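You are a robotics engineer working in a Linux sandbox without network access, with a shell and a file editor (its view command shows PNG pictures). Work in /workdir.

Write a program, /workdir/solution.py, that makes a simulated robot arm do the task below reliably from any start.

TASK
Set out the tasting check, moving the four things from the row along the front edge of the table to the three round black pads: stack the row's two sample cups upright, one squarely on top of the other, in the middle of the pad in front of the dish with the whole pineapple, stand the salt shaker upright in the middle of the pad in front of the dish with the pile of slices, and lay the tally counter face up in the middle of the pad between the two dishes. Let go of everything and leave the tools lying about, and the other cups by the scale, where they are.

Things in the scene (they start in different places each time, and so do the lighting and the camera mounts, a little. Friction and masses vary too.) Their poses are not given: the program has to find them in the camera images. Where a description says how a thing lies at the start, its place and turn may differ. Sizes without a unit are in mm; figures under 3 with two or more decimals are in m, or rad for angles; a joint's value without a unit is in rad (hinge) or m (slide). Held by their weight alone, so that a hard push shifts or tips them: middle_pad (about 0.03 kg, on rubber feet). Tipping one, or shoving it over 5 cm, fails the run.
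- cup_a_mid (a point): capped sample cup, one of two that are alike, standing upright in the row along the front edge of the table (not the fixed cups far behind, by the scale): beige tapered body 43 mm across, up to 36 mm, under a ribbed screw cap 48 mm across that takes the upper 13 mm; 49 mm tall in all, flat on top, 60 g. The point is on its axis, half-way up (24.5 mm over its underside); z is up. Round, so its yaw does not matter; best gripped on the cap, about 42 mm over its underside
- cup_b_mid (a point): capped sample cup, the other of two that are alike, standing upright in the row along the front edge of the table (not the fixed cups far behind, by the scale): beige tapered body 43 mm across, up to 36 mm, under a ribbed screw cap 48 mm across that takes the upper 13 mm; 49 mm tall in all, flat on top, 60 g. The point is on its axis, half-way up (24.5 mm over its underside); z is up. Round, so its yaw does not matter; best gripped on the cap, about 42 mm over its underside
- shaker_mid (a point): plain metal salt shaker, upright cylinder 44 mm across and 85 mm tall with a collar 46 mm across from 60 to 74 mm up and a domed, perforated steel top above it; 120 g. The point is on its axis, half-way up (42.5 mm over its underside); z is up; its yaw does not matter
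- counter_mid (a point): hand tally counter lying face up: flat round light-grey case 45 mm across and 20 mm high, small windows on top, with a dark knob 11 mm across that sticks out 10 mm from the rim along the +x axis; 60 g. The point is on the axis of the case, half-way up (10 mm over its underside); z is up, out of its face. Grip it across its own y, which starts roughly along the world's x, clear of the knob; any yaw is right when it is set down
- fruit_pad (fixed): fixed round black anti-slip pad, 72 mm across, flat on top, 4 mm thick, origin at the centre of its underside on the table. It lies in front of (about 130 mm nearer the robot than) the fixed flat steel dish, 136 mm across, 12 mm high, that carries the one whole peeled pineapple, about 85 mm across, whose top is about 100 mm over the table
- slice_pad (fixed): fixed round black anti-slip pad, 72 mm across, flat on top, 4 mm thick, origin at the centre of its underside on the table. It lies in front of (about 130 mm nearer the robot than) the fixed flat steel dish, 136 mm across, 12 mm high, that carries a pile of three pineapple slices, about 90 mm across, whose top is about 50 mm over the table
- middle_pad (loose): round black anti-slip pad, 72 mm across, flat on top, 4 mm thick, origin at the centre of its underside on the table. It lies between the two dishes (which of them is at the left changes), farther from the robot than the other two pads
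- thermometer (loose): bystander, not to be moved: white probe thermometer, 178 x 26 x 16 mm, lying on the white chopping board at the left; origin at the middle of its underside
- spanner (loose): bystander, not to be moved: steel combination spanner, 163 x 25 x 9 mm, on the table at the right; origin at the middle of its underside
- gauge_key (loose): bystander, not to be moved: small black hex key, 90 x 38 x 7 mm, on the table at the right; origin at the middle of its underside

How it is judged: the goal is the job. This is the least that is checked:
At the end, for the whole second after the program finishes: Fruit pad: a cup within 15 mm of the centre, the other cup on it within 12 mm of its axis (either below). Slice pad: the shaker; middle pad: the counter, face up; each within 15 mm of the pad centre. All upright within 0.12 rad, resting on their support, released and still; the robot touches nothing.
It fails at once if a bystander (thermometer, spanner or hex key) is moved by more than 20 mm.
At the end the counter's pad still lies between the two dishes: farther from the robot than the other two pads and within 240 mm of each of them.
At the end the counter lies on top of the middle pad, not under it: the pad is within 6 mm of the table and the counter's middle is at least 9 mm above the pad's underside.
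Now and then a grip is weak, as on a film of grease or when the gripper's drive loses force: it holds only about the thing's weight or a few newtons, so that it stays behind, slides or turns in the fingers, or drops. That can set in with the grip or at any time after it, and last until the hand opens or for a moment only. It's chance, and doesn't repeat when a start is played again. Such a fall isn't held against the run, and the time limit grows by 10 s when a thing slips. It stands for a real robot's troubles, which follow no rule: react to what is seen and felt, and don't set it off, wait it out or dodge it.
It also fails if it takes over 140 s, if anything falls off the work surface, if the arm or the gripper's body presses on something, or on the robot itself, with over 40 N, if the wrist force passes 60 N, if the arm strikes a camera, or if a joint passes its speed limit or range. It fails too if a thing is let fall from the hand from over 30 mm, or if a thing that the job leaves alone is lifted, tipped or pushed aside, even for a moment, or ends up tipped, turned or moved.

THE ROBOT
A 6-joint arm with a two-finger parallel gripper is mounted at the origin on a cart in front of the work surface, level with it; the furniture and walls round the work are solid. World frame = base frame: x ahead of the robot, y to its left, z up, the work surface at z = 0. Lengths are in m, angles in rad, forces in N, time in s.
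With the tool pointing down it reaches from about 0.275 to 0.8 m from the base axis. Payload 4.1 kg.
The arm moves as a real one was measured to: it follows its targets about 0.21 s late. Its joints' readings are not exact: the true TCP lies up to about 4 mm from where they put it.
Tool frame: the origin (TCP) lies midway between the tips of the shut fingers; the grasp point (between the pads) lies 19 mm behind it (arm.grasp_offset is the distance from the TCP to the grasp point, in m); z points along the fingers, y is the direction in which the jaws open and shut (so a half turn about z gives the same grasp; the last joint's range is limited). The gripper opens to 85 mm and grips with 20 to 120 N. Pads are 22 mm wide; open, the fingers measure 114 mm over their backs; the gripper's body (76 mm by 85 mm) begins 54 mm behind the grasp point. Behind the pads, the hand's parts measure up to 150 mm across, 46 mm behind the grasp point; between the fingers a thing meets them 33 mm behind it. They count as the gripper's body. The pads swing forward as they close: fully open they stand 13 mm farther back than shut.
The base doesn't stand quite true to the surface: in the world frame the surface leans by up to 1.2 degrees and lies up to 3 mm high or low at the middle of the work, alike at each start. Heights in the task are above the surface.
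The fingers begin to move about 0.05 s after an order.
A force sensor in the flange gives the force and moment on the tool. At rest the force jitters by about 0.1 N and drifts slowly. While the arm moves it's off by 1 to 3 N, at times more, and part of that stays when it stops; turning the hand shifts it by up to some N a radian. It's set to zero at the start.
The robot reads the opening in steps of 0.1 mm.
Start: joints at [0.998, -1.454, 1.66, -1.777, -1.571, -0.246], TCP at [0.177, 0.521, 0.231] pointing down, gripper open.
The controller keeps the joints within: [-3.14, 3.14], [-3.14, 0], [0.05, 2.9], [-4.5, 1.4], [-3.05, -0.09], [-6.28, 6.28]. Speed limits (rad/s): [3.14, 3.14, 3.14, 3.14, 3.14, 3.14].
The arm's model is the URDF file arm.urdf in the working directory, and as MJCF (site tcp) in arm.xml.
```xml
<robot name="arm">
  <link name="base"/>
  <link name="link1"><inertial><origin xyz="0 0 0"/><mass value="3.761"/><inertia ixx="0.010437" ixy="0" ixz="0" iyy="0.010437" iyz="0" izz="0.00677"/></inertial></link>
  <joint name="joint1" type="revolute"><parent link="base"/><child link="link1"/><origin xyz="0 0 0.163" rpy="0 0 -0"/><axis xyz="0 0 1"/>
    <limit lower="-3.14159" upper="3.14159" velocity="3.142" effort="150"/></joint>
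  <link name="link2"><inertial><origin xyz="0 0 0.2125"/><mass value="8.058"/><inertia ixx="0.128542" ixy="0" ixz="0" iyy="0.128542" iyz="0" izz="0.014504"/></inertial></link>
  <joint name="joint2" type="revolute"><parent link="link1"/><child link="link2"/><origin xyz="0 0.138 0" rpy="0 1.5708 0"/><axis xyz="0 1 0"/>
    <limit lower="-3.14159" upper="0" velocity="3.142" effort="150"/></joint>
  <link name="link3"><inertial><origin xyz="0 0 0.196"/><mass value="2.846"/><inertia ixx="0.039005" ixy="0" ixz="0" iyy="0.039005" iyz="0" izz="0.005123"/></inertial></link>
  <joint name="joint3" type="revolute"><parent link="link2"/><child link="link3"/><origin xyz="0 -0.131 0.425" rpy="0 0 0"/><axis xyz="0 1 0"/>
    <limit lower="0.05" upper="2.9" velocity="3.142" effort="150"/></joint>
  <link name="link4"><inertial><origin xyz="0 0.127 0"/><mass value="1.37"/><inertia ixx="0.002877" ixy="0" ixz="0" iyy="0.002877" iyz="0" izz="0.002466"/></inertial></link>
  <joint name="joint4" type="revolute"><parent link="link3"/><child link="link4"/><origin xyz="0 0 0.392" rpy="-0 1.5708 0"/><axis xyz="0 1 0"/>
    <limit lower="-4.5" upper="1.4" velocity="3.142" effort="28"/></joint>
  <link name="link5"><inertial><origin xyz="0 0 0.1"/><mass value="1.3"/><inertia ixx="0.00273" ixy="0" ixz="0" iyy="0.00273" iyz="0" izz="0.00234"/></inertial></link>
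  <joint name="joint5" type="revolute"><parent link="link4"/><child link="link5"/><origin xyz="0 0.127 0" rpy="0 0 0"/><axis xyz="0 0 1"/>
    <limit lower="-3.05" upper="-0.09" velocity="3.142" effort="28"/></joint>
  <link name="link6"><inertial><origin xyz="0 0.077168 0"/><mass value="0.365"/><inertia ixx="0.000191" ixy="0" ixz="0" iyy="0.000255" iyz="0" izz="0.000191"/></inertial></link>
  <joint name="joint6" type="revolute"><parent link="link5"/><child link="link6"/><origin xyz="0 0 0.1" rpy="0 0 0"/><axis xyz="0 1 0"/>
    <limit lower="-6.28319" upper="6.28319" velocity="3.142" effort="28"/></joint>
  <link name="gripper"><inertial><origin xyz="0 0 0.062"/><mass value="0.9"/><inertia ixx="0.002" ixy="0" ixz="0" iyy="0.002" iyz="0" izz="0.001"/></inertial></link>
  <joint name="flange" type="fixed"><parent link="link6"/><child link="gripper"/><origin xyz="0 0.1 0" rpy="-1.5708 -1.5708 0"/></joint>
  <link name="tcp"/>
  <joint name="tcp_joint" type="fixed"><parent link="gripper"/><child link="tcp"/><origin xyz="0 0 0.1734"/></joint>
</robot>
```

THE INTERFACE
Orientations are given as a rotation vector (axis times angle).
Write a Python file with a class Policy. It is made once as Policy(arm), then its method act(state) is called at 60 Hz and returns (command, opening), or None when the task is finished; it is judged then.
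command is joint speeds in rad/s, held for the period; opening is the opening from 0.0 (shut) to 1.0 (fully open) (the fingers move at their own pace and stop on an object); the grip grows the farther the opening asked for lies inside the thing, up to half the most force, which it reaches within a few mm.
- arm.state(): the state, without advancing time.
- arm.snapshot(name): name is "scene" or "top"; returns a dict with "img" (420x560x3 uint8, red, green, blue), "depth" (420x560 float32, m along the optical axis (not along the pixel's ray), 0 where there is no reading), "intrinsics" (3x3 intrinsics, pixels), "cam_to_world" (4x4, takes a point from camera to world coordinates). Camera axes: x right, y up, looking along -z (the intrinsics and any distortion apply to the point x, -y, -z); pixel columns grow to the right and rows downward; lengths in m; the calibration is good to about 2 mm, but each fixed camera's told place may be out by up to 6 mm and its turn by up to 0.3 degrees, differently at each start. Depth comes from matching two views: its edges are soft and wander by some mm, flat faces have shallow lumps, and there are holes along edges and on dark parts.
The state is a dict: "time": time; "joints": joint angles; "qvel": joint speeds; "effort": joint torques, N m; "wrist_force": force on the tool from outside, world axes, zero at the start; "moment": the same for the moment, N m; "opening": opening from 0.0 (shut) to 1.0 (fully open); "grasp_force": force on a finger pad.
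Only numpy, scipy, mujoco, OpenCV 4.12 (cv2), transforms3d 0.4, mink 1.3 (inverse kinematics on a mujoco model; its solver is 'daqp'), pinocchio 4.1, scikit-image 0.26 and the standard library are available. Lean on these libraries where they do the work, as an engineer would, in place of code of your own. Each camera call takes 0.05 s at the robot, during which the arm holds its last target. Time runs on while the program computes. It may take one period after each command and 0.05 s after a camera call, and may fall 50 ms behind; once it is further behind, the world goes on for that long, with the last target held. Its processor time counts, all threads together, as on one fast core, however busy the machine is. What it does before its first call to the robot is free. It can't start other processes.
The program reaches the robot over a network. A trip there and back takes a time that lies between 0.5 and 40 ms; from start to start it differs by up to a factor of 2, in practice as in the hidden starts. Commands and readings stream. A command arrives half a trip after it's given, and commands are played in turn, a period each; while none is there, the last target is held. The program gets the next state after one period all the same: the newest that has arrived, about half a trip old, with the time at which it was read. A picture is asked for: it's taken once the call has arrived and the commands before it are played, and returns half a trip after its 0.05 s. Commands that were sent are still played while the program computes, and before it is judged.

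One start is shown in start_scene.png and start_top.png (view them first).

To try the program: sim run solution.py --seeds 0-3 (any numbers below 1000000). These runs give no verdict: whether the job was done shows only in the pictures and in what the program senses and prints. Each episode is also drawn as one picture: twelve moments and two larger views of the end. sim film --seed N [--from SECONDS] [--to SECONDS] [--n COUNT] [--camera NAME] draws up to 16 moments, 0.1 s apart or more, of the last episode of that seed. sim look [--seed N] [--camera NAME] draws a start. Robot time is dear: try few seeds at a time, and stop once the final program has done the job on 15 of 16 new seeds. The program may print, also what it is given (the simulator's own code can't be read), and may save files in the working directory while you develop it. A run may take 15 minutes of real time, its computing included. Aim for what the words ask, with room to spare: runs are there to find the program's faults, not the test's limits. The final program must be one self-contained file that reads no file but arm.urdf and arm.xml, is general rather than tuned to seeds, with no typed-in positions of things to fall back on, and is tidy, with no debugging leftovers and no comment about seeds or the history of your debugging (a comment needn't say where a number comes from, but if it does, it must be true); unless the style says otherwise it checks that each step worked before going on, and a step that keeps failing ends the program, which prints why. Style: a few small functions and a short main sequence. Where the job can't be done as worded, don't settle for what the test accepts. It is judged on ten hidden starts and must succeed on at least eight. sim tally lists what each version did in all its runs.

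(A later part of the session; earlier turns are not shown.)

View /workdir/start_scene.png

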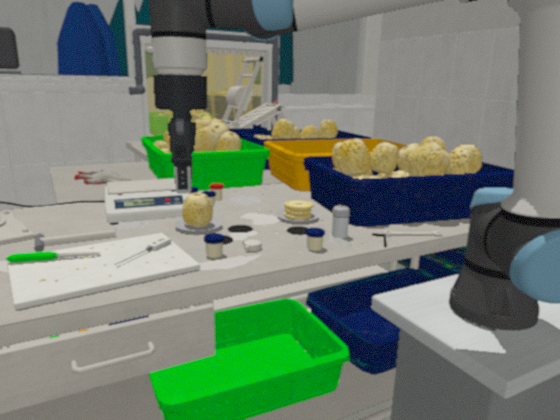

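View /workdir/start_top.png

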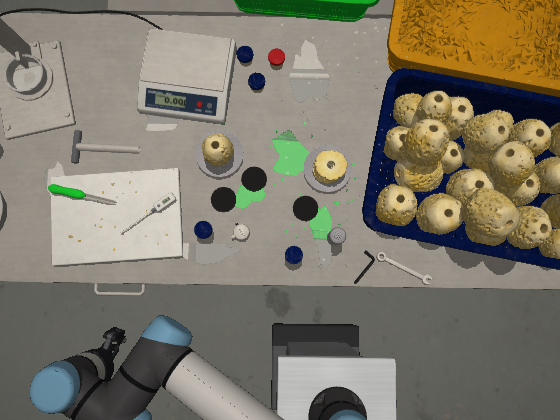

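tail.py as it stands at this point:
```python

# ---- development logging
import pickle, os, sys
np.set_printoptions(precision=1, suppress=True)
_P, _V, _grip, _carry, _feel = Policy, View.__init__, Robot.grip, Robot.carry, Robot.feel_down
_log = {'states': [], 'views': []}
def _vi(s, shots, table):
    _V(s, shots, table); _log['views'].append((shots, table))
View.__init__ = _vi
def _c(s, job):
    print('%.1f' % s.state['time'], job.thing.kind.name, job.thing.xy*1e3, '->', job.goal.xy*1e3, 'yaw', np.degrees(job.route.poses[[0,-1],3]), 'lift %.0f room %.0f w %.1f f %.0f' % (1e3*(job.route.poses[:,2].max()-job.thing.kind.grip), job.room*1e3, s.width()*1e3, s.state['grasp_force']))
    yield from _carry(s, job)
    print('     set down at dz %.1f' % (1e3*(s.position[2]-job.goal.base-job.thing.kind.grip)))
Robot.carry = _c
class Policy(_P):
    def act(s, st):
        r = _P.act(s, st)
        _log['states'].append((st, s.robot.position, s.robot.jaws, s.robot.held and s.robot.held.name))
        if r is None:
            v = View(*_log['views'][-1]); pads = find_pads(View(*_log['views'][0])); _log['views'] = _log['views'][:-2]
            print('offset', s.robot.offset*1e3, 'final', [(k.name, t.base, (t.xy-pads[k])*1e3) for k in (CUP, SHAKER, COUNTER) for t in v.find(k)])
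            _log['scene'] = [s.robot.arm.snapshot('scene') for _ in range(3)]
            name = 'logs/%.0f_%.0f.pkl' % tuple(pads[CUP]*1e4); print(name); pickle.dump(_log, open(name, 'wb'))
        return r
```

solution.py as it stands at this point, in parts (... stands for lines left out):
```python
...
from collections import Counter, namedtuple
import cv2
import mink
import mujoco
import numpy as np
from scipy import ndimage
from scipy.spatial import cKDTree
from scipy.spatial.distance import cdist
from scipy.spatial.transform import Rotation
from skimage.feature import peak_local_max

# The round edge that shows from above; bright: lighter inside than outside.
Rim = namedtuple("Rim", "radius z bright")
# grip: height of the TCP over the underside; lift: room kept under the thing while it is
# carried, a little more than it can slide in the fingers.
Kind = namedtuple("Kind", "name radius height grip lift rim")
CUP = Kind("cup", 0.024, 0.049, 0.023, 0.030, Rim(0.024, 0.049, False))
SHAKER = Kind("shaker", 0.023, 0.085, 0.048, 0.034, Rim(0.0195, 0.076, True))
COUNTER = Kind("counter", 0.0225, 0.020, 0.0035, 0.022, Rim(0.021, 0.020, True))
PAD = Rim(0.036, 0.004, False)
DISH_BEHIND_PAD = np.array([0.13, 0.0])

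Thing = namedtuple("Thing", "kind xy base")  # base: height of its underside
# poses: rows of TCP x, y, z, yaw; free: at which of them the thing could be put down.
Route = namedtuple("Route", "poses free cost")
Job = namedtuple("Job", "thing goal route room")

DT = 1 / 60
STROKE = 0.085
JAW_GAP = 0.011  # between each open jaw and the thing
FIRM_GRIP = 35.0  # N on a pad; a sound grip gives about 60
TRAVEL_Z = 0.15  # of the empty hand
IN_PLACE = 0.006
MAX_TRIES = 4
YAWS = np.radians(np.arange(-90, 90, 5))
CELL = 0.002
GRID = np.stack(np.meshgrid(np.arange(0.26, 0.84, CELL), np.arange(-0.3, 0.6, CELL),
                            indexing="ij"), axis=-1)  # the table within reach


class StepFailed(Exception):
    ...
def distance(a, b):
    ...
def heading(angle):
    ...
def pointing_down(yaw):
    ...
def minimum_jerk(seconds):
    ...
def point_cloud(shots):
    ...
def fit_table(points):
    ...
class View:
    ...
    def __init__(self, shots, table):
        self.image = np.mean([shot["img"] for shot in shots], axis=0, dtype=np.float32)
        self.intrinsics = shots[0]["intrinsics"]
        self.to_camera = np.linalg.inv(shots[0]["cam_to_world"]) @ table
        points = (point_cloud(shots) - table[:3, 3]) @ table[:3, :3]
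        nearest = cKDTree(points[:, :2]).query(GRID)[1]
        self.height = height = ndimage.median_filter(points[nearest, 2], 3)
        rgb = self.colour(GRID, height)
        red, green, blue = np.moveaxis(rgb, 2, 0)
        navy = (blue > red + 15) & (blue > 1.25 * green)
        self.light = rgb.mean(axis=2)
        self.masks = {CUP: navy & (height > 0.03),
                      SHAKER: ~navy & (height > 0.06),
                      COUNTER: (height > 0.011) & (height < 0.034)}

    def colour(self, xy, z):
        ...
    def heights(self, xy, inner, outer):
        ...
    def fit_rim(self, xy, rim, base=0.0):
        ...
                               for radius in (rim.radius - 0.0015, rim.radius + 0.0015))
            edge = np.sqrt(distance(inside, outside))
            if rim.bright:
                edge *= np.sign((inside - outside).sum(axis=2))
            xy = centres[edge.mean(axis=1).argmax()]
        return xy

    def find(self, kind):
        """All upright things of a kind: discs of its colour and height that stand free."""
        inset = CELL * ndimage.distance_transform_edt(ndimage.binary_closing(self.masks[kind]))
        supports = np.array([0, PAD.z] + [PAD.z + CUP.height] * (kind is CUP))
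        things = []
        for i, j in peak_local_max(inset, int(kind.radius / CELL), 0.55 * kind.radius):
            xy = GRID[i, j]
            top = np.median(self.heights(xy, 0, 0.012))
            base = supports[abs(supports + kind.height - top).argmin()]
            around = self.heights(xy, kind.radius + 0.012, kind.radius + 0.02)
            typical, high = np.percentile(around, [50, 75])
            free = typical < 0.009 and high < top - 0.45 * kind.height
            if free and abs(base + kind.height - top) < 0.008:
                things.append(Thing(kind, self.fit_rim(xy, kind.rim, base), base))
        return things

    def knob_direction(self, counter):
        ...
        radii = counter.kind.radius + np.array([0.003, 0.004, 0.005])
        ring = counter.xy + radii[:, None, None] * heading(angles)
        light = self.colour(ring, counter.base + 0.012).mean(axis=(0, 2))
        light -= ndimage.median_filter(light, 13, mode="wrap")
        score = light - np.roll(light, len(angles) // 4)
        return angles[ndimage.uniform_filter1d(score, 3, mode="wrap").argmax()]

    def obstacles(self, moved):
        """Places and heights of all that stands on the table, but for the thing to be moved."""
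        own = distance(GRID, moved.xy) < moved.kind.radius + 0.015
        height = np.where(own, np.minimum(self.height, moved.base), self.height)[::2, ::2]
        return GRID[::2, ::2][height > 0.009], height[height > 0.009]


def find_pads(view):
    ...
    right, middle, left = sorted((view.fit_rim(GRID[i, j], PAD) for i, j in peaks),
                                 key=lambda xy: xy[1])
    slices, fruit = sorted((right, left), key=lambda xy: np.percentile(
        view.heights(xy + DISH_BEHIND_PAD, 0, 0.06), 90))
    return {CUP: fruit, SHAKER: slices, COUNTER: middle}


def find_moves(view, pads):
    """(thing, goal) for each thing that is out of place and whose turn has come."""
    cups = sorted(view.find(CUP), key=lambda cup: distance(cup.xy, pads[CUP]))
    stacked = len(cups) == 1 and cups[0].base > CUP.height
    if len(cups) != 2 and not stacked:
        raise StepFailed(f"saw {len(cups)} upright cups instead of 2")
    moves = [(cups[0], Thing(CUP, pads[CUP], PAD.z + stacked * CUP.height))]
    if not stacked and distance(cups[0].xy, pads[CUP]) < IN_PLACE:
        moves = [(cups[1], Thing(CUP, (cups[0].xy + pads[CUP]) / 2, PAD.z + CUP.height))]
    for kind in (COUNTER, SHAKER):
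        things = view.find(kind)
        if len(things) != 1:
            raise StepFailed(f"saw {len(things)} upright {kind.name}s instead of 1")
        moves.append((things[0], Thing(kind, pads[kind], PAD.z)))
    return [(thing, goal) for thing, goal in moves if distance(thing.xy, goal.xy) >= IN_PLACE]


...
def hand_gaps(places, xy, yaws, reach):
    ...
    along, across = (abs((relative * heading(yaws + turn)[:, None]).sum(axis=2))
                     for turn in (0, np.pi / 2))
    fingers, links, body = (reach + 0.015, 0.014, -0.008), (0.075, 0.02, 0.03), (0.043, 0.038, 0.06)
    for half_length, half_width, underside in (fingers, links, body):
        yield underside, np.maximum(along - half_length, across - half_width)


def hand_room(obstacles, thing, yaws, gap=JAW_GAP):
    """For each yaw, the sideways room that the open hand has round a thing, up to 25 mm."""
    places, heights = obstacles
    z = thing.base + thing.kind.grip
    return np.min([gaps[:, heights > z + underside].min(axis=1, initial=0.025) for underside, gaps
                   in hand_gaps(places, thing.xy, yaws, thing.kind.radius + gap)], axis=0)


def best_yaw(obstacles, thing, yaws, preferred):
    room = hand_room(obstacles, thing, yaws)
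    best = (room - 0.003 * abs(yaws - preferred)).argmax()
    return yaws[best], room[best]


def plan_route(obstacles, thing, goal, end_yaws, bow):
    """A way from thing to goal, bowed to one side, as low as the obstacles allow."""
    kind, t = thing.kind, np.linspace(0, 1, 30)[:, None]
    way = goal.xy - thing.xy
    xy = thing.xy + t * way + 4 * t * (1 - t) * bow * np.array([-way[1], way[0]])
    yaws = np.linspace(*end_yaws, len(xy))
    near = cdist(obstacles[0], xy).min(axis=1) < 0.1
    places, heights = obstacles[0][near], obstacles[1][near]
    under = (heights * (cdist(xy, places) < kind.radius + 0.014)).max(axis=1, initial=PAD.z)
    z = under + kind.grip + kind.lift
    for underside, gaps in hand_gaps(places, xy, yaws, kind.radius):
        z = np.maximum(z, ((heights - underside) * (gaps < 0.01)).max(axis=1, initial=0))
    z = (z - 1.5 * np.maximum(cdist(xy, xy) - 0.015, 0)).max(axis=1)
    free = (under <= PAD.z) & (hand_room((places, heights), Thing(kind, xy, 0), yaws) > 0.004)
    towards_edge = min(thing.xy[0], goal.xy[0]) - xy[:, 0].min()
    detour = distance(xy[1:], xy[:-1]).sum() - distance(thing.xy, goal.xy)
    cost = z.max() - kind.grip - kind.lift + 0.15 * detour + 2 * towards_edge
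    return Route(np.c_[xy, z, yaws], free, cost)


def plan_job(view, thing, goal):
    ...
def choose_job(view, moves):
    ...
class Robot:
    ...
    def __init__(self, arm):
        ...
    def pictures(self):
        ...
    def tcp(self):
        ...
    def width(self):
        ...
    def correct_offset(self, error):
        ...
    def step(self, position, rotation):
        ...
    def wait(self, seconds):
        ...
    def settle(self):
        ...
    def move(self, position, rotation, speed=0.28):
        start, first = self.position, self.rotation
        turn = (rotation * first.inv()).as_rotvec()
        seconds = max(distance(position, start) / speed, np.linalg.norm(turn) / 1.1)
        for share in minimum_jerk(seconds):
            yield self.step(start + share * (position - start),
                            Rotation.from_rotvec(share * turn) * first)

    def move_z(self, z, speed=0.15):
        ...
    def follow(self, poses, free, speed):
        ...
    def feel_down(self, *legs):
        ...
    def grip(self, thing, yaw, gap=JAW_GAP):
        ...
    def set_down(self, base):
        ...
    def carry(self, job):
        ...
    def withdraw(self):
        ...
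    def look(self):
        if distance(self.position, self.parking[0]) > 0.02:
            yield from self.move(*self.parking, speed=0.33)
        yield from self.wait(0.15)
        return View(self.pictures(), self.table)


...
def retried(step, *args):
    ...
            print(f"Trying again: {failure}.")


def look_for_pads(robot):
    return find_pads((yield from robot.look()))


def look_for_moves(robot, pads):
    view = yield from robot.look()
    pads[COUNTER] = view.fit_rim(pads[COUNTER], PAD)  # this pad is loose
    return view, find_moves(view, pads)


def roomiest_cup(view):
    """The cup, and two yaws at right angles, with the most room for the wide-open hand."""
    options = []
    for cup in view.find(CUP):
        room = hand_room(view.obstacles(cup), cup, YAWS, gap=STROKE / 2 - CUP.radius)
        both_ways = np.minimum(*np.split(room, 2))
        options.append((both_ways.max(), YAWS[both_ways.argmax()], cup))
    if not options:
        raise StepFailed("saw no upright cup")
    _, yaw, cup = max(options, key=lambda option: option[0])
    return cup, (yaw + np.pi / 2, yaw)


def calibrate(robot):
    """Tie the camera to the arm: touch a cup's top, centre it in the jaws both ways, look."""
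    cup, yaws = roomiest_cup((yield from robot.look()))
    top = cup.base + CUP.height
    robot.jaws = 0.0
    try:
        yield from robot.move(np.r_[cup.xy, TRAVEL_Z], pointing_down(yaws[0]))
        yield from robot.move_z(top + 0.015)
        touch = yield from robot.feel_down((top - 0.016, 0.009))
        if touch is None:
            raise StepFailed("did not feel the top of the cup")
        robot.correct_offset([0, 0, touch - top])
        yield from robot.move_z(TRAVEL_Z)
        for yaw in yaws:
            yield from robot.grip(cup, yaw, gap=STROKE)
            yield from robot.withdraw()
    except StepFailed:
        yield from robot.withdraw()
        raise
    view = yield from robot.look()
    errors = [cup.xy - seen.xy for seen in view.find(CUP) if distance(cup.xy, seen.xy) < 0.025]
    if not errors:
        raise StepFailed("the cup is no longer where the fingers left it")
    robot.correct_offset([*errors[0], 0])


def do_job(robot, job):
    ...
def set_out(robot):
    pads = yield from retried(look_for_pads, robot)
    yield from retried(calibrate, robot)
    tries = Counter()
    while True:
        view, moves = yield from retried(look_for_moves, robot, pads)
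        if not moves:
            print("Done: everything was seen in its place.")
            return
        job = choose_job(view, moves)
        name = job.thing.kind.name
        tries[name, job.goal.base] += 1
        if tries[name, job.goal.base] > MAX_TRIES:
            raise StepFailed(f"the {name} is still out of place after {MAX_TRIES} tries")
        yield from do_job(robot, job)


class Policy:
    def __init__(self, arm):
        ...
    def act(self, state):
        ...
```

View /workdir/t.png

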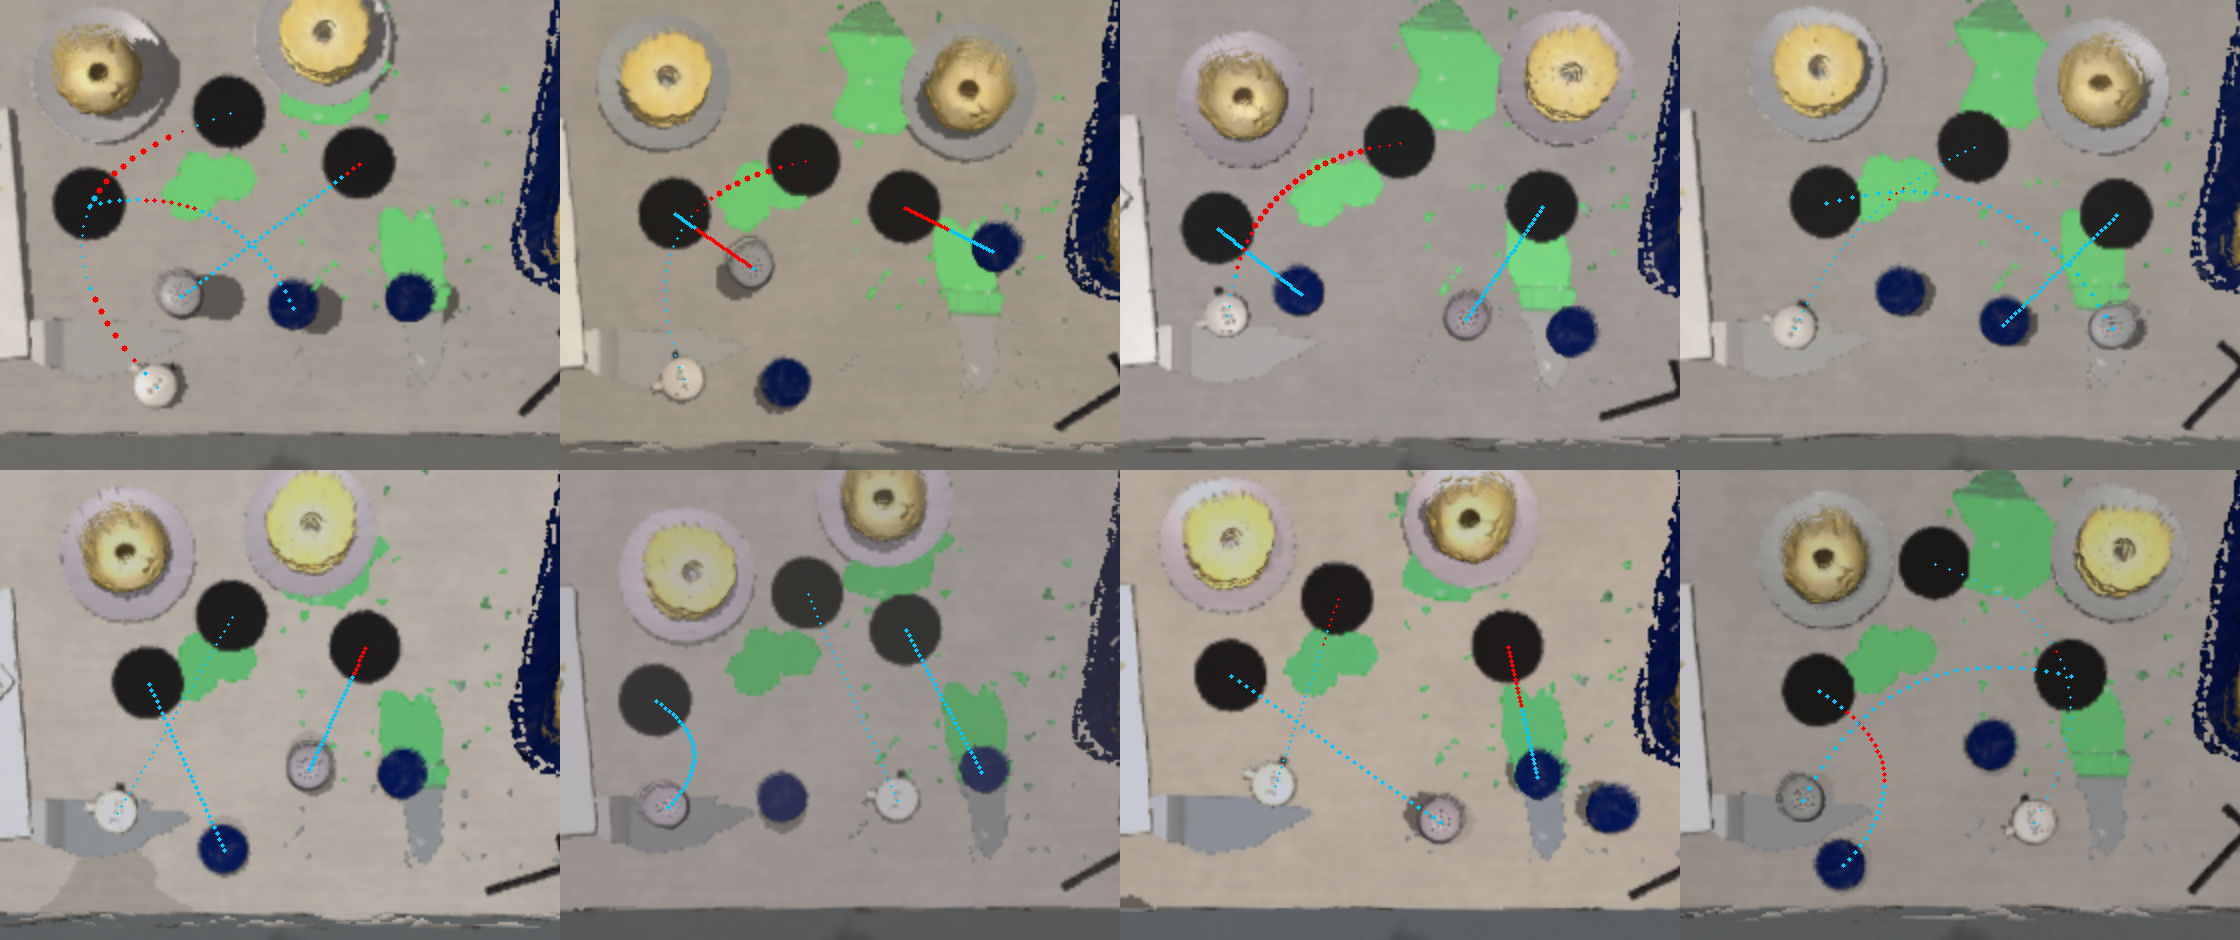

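```bash
cd /workdir; cat > off4.py <<'E'
import pickle,glob,numpy as np,sys
from solution import *
np.set_printoptions(precision=1,suppress=True,linewidth=200)
V=[]
for i in range(8):
    d=pickle.load(open(f'data/s{i}.pkl','rb'));V.append(View(d['top'],fit_table(point_cloud(d['top']))))
for v in V:
    pads=find_pads(v);print([round(1e3*v.heights(p,0,.04).max(),1) for p in pads.values()],[round(1e3*ndimage.median_filter(v.height,5)[distance(GRID,p)<.036].max(),1) for p in pads.values()])
for f in sorted(glob.glob('logs/*.pkl')):
    x=pickle.load(open(f,'rb'))['views'];V+=[View(*x[-1])]
ring=heading(np.linspace(0,2*np.pi,16,endpoint=False));tiles=[]
for v in V:
    t=v.find(COUNTER)[0];F=[v.fit_rim(t.xy,r,t.base) for r in (Rim(.0225,.02,False),Rim(.0215,.02,False),Rim(.021,.02,True),Rim(.02,.02,True),Rim(.019,.02,True))]
    print(*[(f-F[0])*1e3 for f in F[1:]])
    Z=12;K=v.intrinsics;c=None
    for xy,col in ((F[0],(255,0,0)),(F[3],(0,0,255))):
        p=np.c_[xy+.0225*ring,np.full(16,t.base+.02)]@v.to_camera[:3,:3].T+v.to_camera[:3,3]
        uv=p[:,:2]/p[:,2:]*[-K[0,0],K[1,1]]+K[:2,2]
        if c is None:
            c=uv.mean(0).astype(int)-15
            img=cv2.resize(v.image.astype('u1')[c[1]:c[1]+32,c[0]:c[0]+32],None,fx=Z,fy=Z,interpolation=cv2.INTER_CUBIC)
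        for u in (uv-c+.5)*Z-.5: cv2.circle(img,tuple(int(round(x)) for x in u),2,col,-1)
    tiles.append(img[...,::-1])
tiles.append(tiles[0]*0)
cv2.imwrite('t.png',np.vstack([np.hstack(tiles[i:i+4]) for i in (0,4,8)]))
E
python off4.py
```

View /workdir/t.png

```text
[np.float64(8.0), np.float64(9.5), np.float64(7.3)] [np.float64(6.1), np.float64(7.6), np.float64(6.2)]
[np.float64(10.8), np.float64(7.9), np.float64(9.2)] [np.float64(8.7), np.float64(5.6), np.float64(6.0)]
[np.float64(8.9), np.float64(10.0), np.float64(9.0)] [np.float64(7.6), np.float64(7.1), np.float64(6.4)]
[np.float64(9.1), np.float64(8.2), np.float64(7.8)] [np.float64(7.1), np.float64(7.1), np.float64(7.0)]
[np.float64(7.0), np.float64(9.6), np.float64(8.6)] [np.float64(5.7), np.float64(8.2), np.float64(6.1)]
[np.float64(8.9), np.float64(7.8), np.float64(6.8)] [np.float64(7.1), np.float64(5.9), np.float64(5.6)]
[np.float64(10.4), np.float64(7.7), np.float64(10.5)] [np.float64(9.4), np.float64(5.8), np.float64(8.2)]
[np.float64(7.6), np.float64(7.4), np.float64(10.6)] [np.float64(6.4), np.float64(5.4), np.float64(6.7)]
[-1.5 -1.2] [-2.  -1.2] [-2. -1.] [-1.8 -0.5]
[2.8 1. ] [3.  0.8] [2.5 0.5] [1.8 0.3]
[0.5 3.5] [0.5 3.2] [0.3 2.5] [-0.5  2. ]
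[-1.8  2.5] [-1.8  3. ] [-2.   2.8] [-1.3  2. ]
[-2.5  1. ] [-2.8  0.8] [-2.5  0.5] [-2.8  0. ]
[3.  0.5] [2.8 0.3] [2.8 0.3] [2.5 0.3]
[3.5 2.5] [1. 2.] [1.7 2.5] [1.5 2.2]
[ 1.  -2.8] [ 1. -3.] [ 1. -3.] [ 1.2 -3.3]
[ 0.5 -0.8] [ 0.8 -1. ] [ 1.8 -1.5] [ 2.8 -1.5]
[0.5 0. ] [ 0.8 -0.3] [1.8 0. ] [3.  0.3]
[0.8 0. ] [1.  0.3] [1.5 0. ] [2.8 0.3]
```

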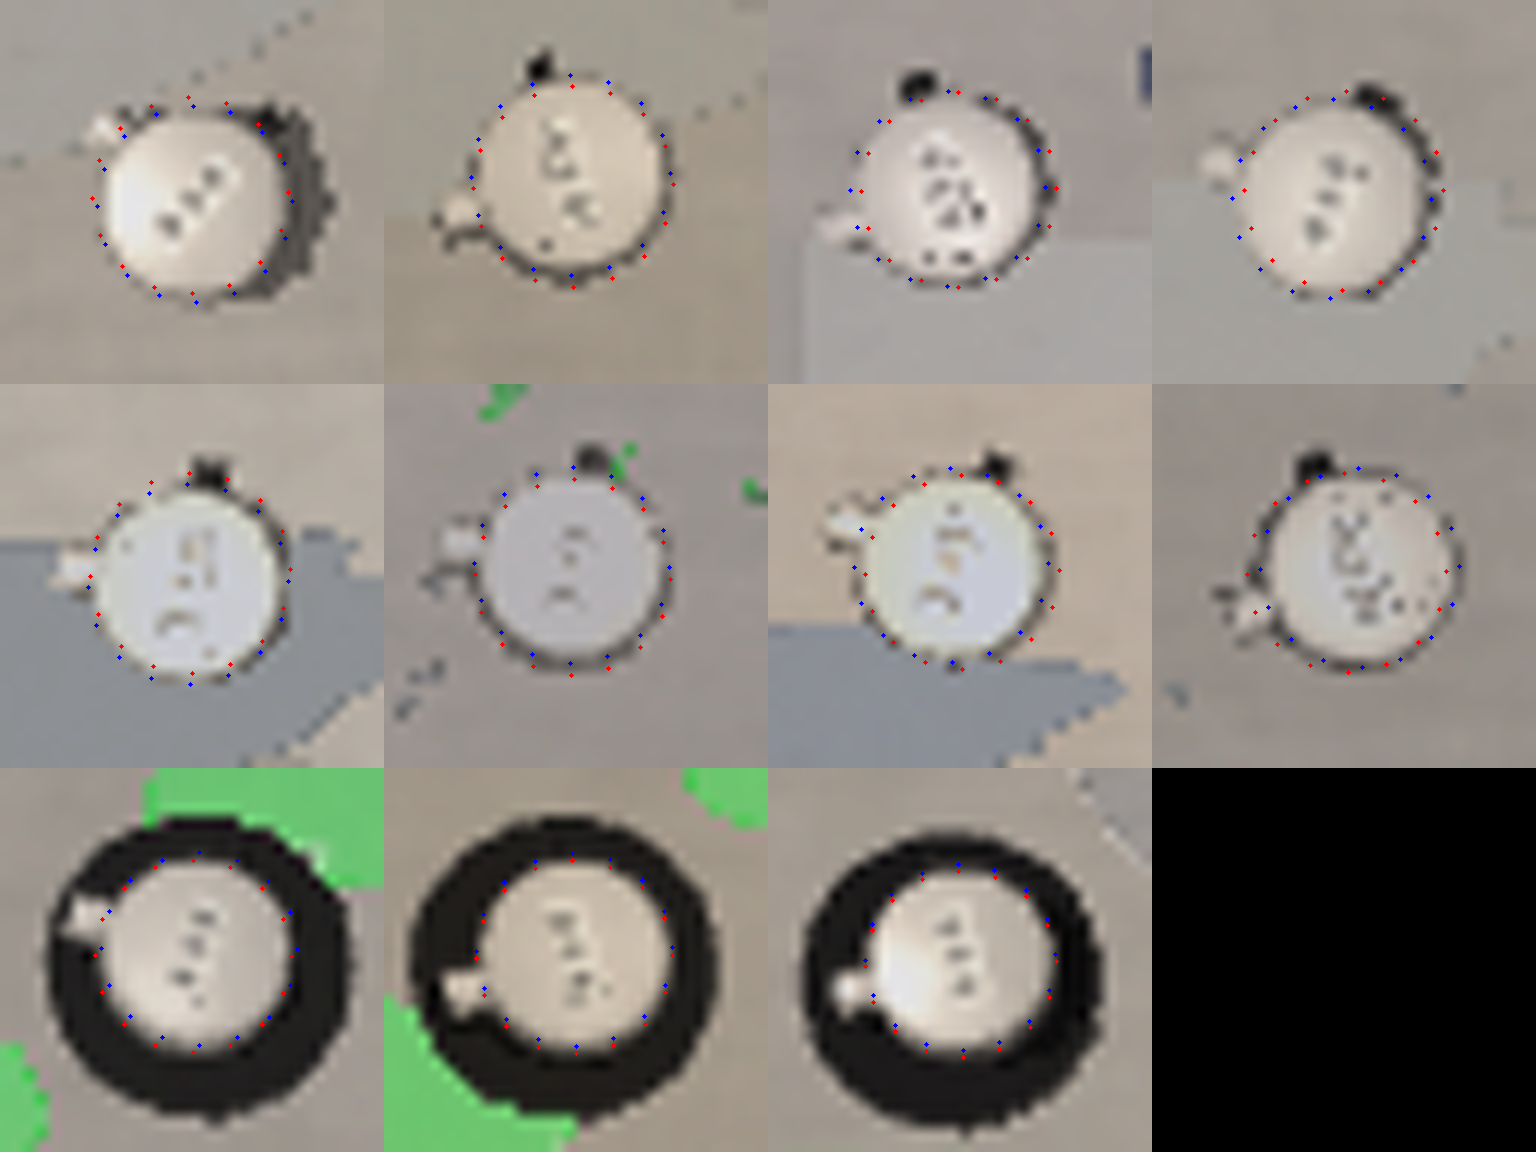

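```bash
cd /workdir; python - <<'E'
s=open('solution.py').read()
def rep(a,b):
    global s
    assert s.count(a)==1,a
    s=s.replace(a,b)
rep("Rim(0.021, 0.020, True)","Rim(0.0205, 0.020, True)")
rep("points[nearest, 2], 3)","points[nearest, 2], 5)")
rep("        return GRID[::2, ::2][height > 0.009], height[height > 0.009]","        return GRID[::2, ::2][height > FLAT], height[height > FLAT]")
rep("(height > 0.011) & (height < 0.034)","(height > FLAT) & (height < 0.034)")
rep("IN_PLACE = 0.006\n","FLAT = 0.011  # heights below this are table, pad or depth noise\nIN_PLACE = 0.006\n")
rep("peak_local_max(inset, int(kind.radius / CELL), 0.55 * kind.radius):","peak_local_max(inset, 11, 0.55 * kind.radius, exclude_border=22):")
rep('''"""All upright things of a kind: discs of its colour and height that stand free."""''','''"""Upright things of a kind, fullest first: free discs of its colour and height."""''')
rep('''        if len(things) != 1:
            raise StepFailed(f"saw {len(things)} upright {kind.name}s instead of 1")
''','''        if not things:
            raise StepFailed(f"saw no upright {kind.name}")
        if kind is COUNTER and not view.shows_windows(things[0]):
            raise StepFailed("the counter does not lie face up")
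''')
rep('''    def obstacles(self''','''    def shows_windows(self, counter):
        face = self.light[distance(GRID, counter.xy) < 0.013]
        return face.min() < 0.95 * np.median(face)

    def obstacles(self''')
rep('''def look_for_moves(robot, pads):
    view = yield from robot.look()
    pads[COUNTER] = view.fit_rim(pads[COUNTER], PAD)  # this pad is loose
    return view, find_moves(view, pads)
''','''def look_for_job(robot, pads):
    """The next job, or None when everything is in its place."""
    view = yield from robot.look()
    pads[COUNTER] = view.fit_rim(pads[COUNTER], PAD)  # this pad is loose
    moves = find_moves(view, pads)
    return choose_job(view, moves) if moves else None
''')
rep('''    while True:
        view, moves = yield from retried(look_for_moves, robot, pads)
        if not moves:
            print("Done: everything was seen in its place.")
            return
        job = choose_job(view, moves)
''','''    while job := (yield from retried(look_for_job, robot, pads)):
''')
rep('''        yield from do_job(robot, job)
''','''        yield from do_job(robot, job)
    print("Done: everything was seen in its place.")
''')
open('solution.py','w').write(s)
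E
cat > off5.py <<'E'
import pickle,glob,numpy as np,sys
from solution import *
np.set_printoptions(precision=2,suppress=True,linewidth=200)
G=[]
for i in range(8):
    d=pickle.load(open(f'data/s{i}.pkl','rb'));G.append([([x]*1,fit_table(point_cloud(d['top']))) for x in d['top'][:1]]+[(d['top'],fit_table(point_cloud(d['top'])))])
G=[g[1:] for g in G]
for f in sorted(glob.glob('logs/*.pkl')): G.append(pickle.load(open(f,'rb'))['views'])
for g in G:
    out=[]
    for x in g:
        v=View(*x);c=v.find(COUNTER);face=v.light[distance(GRID,c[0].xy)<.013]
        ins=CELL*ndimage.distance_transform_edt(ndimage.binary_closing(v.masks[COUNTER]))[distance(GRID,c[0].xy)<.01].max()
        out.append('%d%d%d w%.2f i%.0f'%(len(v.find(CUP)),len(v.find(SHAKER)),len(c),face.min()/np.median(face),ins*1e3))
    print(out)
E
python off5.py; mkdir -p old; mv logs/* old/; cat solution.py tail.py > dev.py; sim run dev.py --seeds 3-8
```

```text
['211 w0.74 i17']
['211 w0.76 i18']
['211 w0.70 i18']
['211 w0.74 i18']
['211 w0.79 i20']
['211 w0.83 i20']
['211 w0.81 i20']
['211 w0.75 i18']
['211 w0.75 i18', '211 w0.74 i19', '211 w0.73 i19', '211 w0.74 i18', '111 w0.74 i19', '111 w0.77 i22', '111 w0.78 i22']
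['211 w0.76 i20', '211 w0.77 i18', '211 w0.76 i18', '211 w0.76 i19', '211 w0.73 i22', '211 w0.69 i20', '111 w0.70 i21']
['211 w0.74 i18', '211 w0.74 i18', '211 w0.74 i19', '211 w0.74 i17', '211 w0.74 i21', '111 w0.74 i20']
seed 3: ran (78.87 s, 2.53 s of it while the program computed)
  peaks (forces smoothed over 0.04 s; joint_speed as a share of its limit): {'wrist_N': 12.59, 'joint_speed': 0.81}
  printed:
    26.6 cup [486.  273.5] -> [550.5 361.3] yaw [ 0. 30.] lift 34 room 25 w 46.3 f 60
         set down at dz 0.8
    40.1 shaker [460.8 113. ] -> [572.3  37.3] yaw [0. 0.] lift 38 room 25 w 43.4 f 60
         set down at dz 0.4
    53.2 counter [463.3 352. ] -> [636.3 179.8] yaw [50. 50.] lift 26 room 17 w 42.6 f 60
         set down at dz 0.5
    67.4 cup [445.3  10.5] -> [551.  362.1] yaw [0. 0.] lift 84 room 25 w 46.3 f 60
         set down at dz 1.1
    Done: everything was seen in its place.
    offset [-1.   5.  -6.6] final [('cup', np.float64(0.053000000000000005), array([0.2, 0.8])), ('shaker', np.float64(0.004), array([1., 0.])), ('counter', np.float64(0.004), array([0. , 0.3]))]
    logs/5505_3613.pkl
seed 4: ran (89.41 s, 2.8 s of it while the program computed)
  peaks (forces smoothed over 0.04 s; joint_speed as a share of its limit): {'wrist_N': 17.61, 'joint_speed': 0.61}
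  printed:
    25.9 cup [396.5 237.5] -> [565.5 310.8] yaw [  0. -30.] lift 34 room 25 w 46.3 f 60
    At 30 s: the grip on the cup went weak, so it was put down.
    37.4 cup [396.3 237.5] -> [565.5 310.8] yaw [  0. -30.] lift 34 room 25 w 46.3 f 60
         set down at dz 0.9
    51.6 shaker [480.  150.3] -> [601.8  94.3] yaw [0. 0.] lift 38 room 25 w 43.4 f 60
         set down at dz 1.1
    64.4 counter [436.8 342.5] -> [632.5 227.5] yaw [-10.  10.] lift 26 room 19 w 42.6 f 60
         set down at dz 1.7
    78.5 cup [473.   58.8] -> [566.3 311. ] yaw [0. 0.] lift 83 room 25 w 46.3 f 60
         set down at dz 0.0
    Done: everything was seen in its place.
    offset [ 2.7 -2.5 -1.7] final [('cup', np.float64(0.053000000000000005), array([-0., -1.])), ('shaker', np.float64(0.004), array([-1.5, -1. ])), ('counter', np.float64(0.0), array([-1.3, -1.3]))]
    logs/5655_3108.pkl
seed 5: ran (79.57 s, 2.3 s of it while the program computed)
  peaks (forces smoothed over 0.04 s; joint_speed as a share of its limit): {'wrist_N': 14.33, 'joint_speed': 0.68}
  printed:
    27.3 cup [473.8  43. ] -> [602.   71.8] yaw [  0. -25.] lift 34 room 25 w 46.3 f 60
         set down at dz 0.6
    40.6 counter [463.8 305. ] -> [650.3 241.8] yaw [-25. -25.] lift 26 room 25 w 42.6 f 60
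         set down at dz 1.2
    54.0 shaker [427.5 139.5] -> [573.5 348. ] yaw [0. 0.] lift 38 room 25 w 43.4 f 60
         set down at dz 0.6
    68.5 cup [437.8 -28. ] -> [602.1  71. ] yaw [35. 35.] lift 86 room 25 w 46.3 f 60
         set down at dz -0.0
    Done: everything was seen in its place.
    offset [-1.  -0.8  0.7] final [('cup', np.float64(0.053000000000000005), array([ 0.2, -2.5])), ('shaker', np.float64(0.004), array([ 0. , -0.2])), ('counter', np.float64(0.0), array([ 0.8, -1.3]))]
    logs/6020_718.pkl
seed 6: stopped at 101.71 s: the program stopped with an error, or used up its computing time (101.71 s, 2.86 s of it while the program computed)
  peaks (forces smoothed over 0.04 s; joint_speed as a share of its limit): {'wrist_N': 18.51, 'joint_speed': 0.76}
  printed:
    Traceback (most recent call last):
      File "/workdir/dev.py", line 555, in act
        name = 'logs/%.0f_%.0f.pkl' % tuple(pads[CUP]*1e4); print(name); pickle.dump(_log, open(name, 'wb'))
                                                                         ~~~~~~~~~~~^^^^^^^^^^^^^^^^^^^^^^^^
    OSError: [Errno 27] File too large
    28.2 counter [449.5 122.3] -> [655.3 211.8] yaw [-10.  15.] lift 26 room 25 w 42.6 f 60
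         set down at dz 0.8
    42.6 cup [479.5  36.5] -> [618.8 113.5] yaw [  0. -35.] lift 34 room 25 w 47.7 f 11
    At 44 s: did not feel the cup touch down.
    53.2 cup [479.5  36.5] -> [618.8 113.5] yaw [  0. -35.] lift 34 room 25 w 46.3 f 60
         set down at dz 0.4
    67.2 shaker [442.5 351.8] -> [548.3 363.8] yaw [0. 0.] lift 38 room 25 w 43.6 f 60
    At 72 s: the grip on the shaker went weak, so it was put down.
    79.5 shaker [451. 344.] -> [548.3 363.8] yaw [0. 0.] lift 38 room 25 w 43.6 f 60
         set down at dz 0.4
    92.1 cup [448.8 235.5] -> [619.3 113.3] yaw [0. 0.] lift 83 room 25 w 46.3 f 60
         set down at dz -0.6
    Done: everything was seen in its place.
    offset [-2.   1.5 -8.8] final [('cup', np.float64(0.053000000000000005), array([0. , 0.3])), ('shaker', np.float64(0.004), array([-1.,  0.])), ('counter', np.float64(0.004), array([-1.2,  0. ]))]
    logs/6188_1135.pkl
seed 7: ran (80.23 s, 2.33 s of it while the program computed)
  peaks (forces smoothed over 0.04 s; joint_speed as a share of its limit): {'wrist_N': 14.22, 'joint_speed': 0.82}
  printed:
    26.7 shaker [449.8 336.3] -> [573.3  68.8] yaw [-20. -20.] lift 38 room 25 w 43.6 f 60
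         set down at dz 0.5
    41.2 cup [384.  296.5] -> [558.3 320.3] yaw [ 0. 40.] lift 34 room 25 w 46.3 f 60
         set down at dz -0.3
    55.2 counter [426.8 105.5] -> [685.5 204.5] yaw [-15. -10.] lift 71 room 21 w 42.6 f 60
         set down at dz -0.2
    70.0 cup [505.5 150.3] -> [558.6 321.6] yaw [0. 0.] lift 83 room 25 w 46.3 f 60
         set down at dz -0.5
    Done: everything was seen in its place.
    offset [-3.5 -1.3 -2.2] final [('cup', np.float64(0.053000000000000005), array([-0.2,  1.5])), ('shaker', np.float64(0.004), array([ 0.5, -1.3])), ('counter', np.float64(0.0), array([0.8, 0.3]))]
    logs/5583_3203.pkl
seed 8: ran (78.78 s, 2.13 s of it while the program computed)
  peaks (forces smoothed over 0.04 s; joint_speed as a share of its limit): {'wrist_N': 17.24, 'joint_speed': 0.61}
  printed:
    26.1 cup [430.3 113. ] -> [565.5  95.3] yaw [  0. -30.] lift 34 room 25 w 46.3 f 60
         set down at dz 0.6
    40.8 shaker [423.3  28.3] -> [579.8 346.3] yaw [0. 0.] lift 38 room 25 w 43.4 f 60
         set down at dz 0.3
    55.0 counter [465.8 335.3] -> [619.3 252.5] yaw [-35. -15.] lift 26 room 25 w 42.6 f 60
         set down at dz 1.2
    68.0 cup [422.8 252. ] -> [566.6  94.4] yaw [0. 0.] lift 83 room 25 w 46.3 f 60
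         set down at dz 0.2
    Done: everything was seen in its place.
    offset [-1.5  1.2 -0. ] final [('cup', np.float64(0.053000000000000005), array([ 1.3, -2.3])), ('shaker', np.float64(0.004), array([0.2, 2.3])), ('counter', np.float64(0.004), array([-0.2, -1. ]))]
    logs/5655_953.pkl
seed 3 drawn, picture: /workdir/pics/film_18_3.png
seed 4 drawn, picture: /workdir/pics/film_18_4.png
seed 5 drawn, picture: /workdir/pics/film_18_5.png
seed 6 drawn, picture: /workdir/pics/film_18_6.png
seed 7 drawn, picture: /workdir/pics/film_18_7.png
seed 8 drawn, picture: /workdir/pics/film_18_8.png
6 run
```

```bash
cd /workdir; python - <<'E'
s=open('solution.py').read()
def rep(a,b):
    global s
    assert s.count(a)==1,a
    s=s.replace(a,b)
rep('''# grip: height of the TCP over the underside; lift: room kept under the thing while it is
# carried, a little more than it can slide in the fingers.''','''# grip: height of the TCP over the underside; lift: room kept under the thing while it is
# carried, so that it is not dragged if it slides in the fingers.''')
rep("0.048, 0.034,","0.048, 0.036,")
rep("def find(self, kind):","def find(self, kind, pads):")
rep('''        supports = np.array([0, PAD.z] + [PAD.z + CUP.height] * (kind is CUP))
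''','')
rep('''            base = supports[abs(supports + kind.height - top).argmin()]
''','''            base = PAD.z if distance(list(pads.values()), xy).min() < PAD.radius else 0.0
            if kind is CUP and top > 1.5 * CUP.height:
                base += CUP.height
''')
rep('''        face = self.light[distance(GRID, counter.xy) < 0.013]
        return face.min() < 0.95 * np.median(face)
''','''        spots = ndimage.black_tophat(self.light, 7) / (self.light + 1)
        return spots[distance(GRID, counter.xy) < 0.013].max() > 0.05
''')
a=s.index("def find_moves"); b=s.index("        if not things:")
s=s[:a]+'''def cup_move(cups, pad, stack_axis):
    """The cup to see to next and its goal: first the pad, then the top of the other cup."""
    cups = sorted(cups, key=lambda cup: distance(cup.xy, pad))
    stacked = len(cups) == 1 and cups[0].base >= CUP.height
    if len(cups) != 2 and not stacked:
        raise StepFailed(f"saw {len(cups)} upright cups instead of 2")
    off_centre = distance(cups[0].xy, pad)
    if stacked and off_centre < PAD.radius:
        return cups[0], Thing(CUP, stack_axis, PAD.z + CUP.height)
    if off_centre < IN_PLACE:
        return cups[1], Thing(CUP, cups[0].xy, PAD.z + CUP.height)
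    return cups[0], Thing(CUP, pad, PAD.z)


def find_moves(view, pads, stack_axis):
    """(thing, goal) for each thing that is out of place and whose turn has come."""
    moves = [cup_move(view.find(CUP, pads), pads[CUP], stack_axis)]
    for kind in (COUNTER, SHAKER):
        things = view.find(kind, pads)
'''+s[b:]
a=s.index("def hand_room"); b=s.index("def best_yaw")
s=s[:a]+'''def hand_room(obstacles, thing, yaws, gap=JAW_GAP):
    """For each yaw, the sideways room round a thing and the open hand on it, up to 25 mm."""
    (places, heights), kind = obstacles, thing.kind
    own_gaps = cdist(np.broadcast_to(thing.xy, (len(yaws), 2)), places) - kind.radius
    parts = [(0.008 - kind.grip, own_gaps), *hand_gaps(places, thing.xy, yaws, kind.radius + gap)]
    return np.min([gaps[:, heights > thing.base + kind.grip + underside].min(axis=1, initial=0.025)
                   for underside, gaps in parts], axis=0)


'''+s[b:]
rep("free = (under <= PAD.z) & (hand_room((places, heights), Thing(kind, xy, 0), yaws) > 0.004)","free = hand_room((places, heights), Thing(kind, xy, 0), yaws) > 0.008")
rep("def look_for_job(robot, pads):","def look_for_job(robot, pads, stack_axis):")
rep("moves = find_moves(view, pads)\n","moves = find_moves(view, pads, stack_axis)\n")
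rep("def roomiest_cup(view):","def roomiest_cup(view, pads):")
rep("    for cup in view.find(CUP):","    for cup in view.find(CUP, pads):")
rep("def calibrate(robot):","def calibrate(robot, pads):")
rep("roomiest_cup((yield from robot.look()))","roomiest_cup((yield from robot.look()), pads)")
rep("(top - 0.016, 0.009)","(top - 0.02, 0.009)")
rep('''    errors = [cup.xy - seen.xy for seen in view.find(CUP) if distance(cup.xy, seen.xy) < 0.025]
''','''    errors = [cup.xy - seen.xy for seen in view.find(CUP, pads)
              if distance(cup.xy, seen.xy) < 0.025]
''')
rep('''    yield from retried(calibrate, robot)
    tries = Counter()
    while job := (yield from retried(look_for_job, robot, pads)):
''','''    yield from retried(calibrate, robot, pads)
    stack_axis, tries = pads[CUP], Counter()
    while job := (yield from retried(look_for_job, robot, pads, stack_axis)):
        if job.goal.base > CUP.height:
            stack_axis = job.goal.xy
''')
rep("np.linalg.norm(turn) / 1.1)","np.linalg.norm(turn))")
rep("speed=0.33)","speed=0.3)")
open('solution.py','w').write(s)
t=open('tail.py').read()
t=t.replace("v.find(k)]","v.find(k, pads)]").replace("(k.name, t.base,","(k.name, round(t.base,3),")
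t=t.replace("_log['views'].append((shots, table))","_log['views'].append(([dict(shots[0], depth=(lambda d: (d.sum(0)/np.maximum((d>0).sum(0),1)).astype('f4'))(np.array([x['depth'] for x in shots])))], table))")
t=t.replace("            _log['scene'] = [s.robot.arm.snapshot('scene') for _ in range(3)]\n","")
open('tail.py','w').write(t)
E
cat > off5.py <<'E'
import pickle,glob,numpy as np,sys
from solution import *
np.set_printoptions(precision=2,suppress=True,linewidth=200)
G=[]
for i in range(8):
    d=pickle.load(open(f'data/s{i}.pkl','rb'));G.append([(d['top'],fit_table(point_cloud(d['top'])))])
for f in sorted(glob.glob('logs/*.pkl')+glob.glob('old/*.pkl')):
    try: G.append(pickle.load(open(f,'rb'))['views'])
    except Exception as e: print(f,e)
for g in G:
    out=[];pads=find_pads(View(*g[0]))
    for x in g:
        v=View(*x);c=v.find(COUNTER,pads);sp=ndimage.black_tophat(v.light, 7) / (v.light + 1)
        mv=find_moves(v,pads,pads[CUP]);j=choose_job(v,mv) if mv else None
        out.append('%d%d%d w%.2f %s'%(len(v.find(CUP,pads)),len(v.find(SHAKER,pads)),len(c),sp[distance(GRID,c[0].xy)<.013].max(),j and '%s r%.0f f%d'%(j.thing.kind.name[:2],j.room*1e3,j.route.free.sum())))
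    print(out)
E
python off5.py; awk 'length>100' solution.py; wc -l solution.py
```

View /workdir/pics/film_18_6.png

```text
logs/6188_1135.pkl pickle data was truncated
['211 w0.47 sh r16 f30']
['211 w0.36 cu r25 f30']
['211 w0.54 sh r25 f30']
['211 w0.42 cu r22 f30']
['211 w0.26 sh r25 f30']
['211 w0.20 cu r25 f30']
['211 w0.25 co r25 f30']
['211 w0.35 sh r25 f29']
['211 w0.52 sh r25 f30', '211 w0.49 sh r25 f30', '211 w0.52 sh r25 f30', '211 w0.50 sh r25 f30', '211 w0.52 sh r25 f30', '211 w0.54 co r17 f19', '211 w0.41 cu r25 f25', '111 w0.43 None']
['211 w0.35 sh r25 f27', '211 w0.34 sh r25 f28', '211 w0.35 sh r25 f27', '211 w0.34 sh r25 f26', '211 w0.34 cu r25 f30', '211 w0.34 co r21 f12', '211 w0.31 cu r25 f20', '111 w0.32 None']
['211 w0.25 cu r25 f30', '211 w0.25 cu r25 f30', '211 w0.24 cu r25 f30', '211 w0.27 cu r25 f30', '211 w0.25 cu r25 f30', '211 w0.25 sh r25 f30', '211 w0.24 co r19 f25', '211 w0.21 cu r25 f23', '111 w0.21 None']
['211 w0.31 cu r25 f30', '211 w0.31 cu r25 f30', '211 w0.29 cu r25 f30', '211 w0.31 cu r25 f30', '211 w0.29 sh r25 f30', '211 w0.31 co r25 f30', '211 w0.32 cu r25 f21', '111 w0.31 None']
['211 w0.27 cu r25 f30', '211 w0.27 cu r25 f30', '211 w0.28 cu r25 f30', '211 w0.28 cu r25 f30', '211 w0.26 co r25 f30', '211 w0.31 sh r25 f30', '211 w0.28 cu r25 f14', '111 w0.34 None']
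['211 w0.42 cu r22 f30', '211 w0.42 cu r22 f30', '211 w0.44 cu r24 f30', '211 w0.43 co r25 f11', '111 w0.43 co r25 f30', '111 w0.42 None', '111 w0.40 sh r15 f30']
['211 w0.36 cu r25 f30', '211 w0.35 cu r25 f30', '211 w0.35 sh r25 f30', '211 w0.35 cu r25 f30', '211 w0.39 cu r25 f30', '211 w0.47 cu r25 f19', '111 w0.44 None']
['211 w0.47 sh r25 f30', '211 w0.46 sh r25 f29', '211 w0.46 co r25 f30', '211 w0.47 co r25 f30', '211 w0.42 cu r25 f25', '111 w0.43 None']
545 solution.py
```

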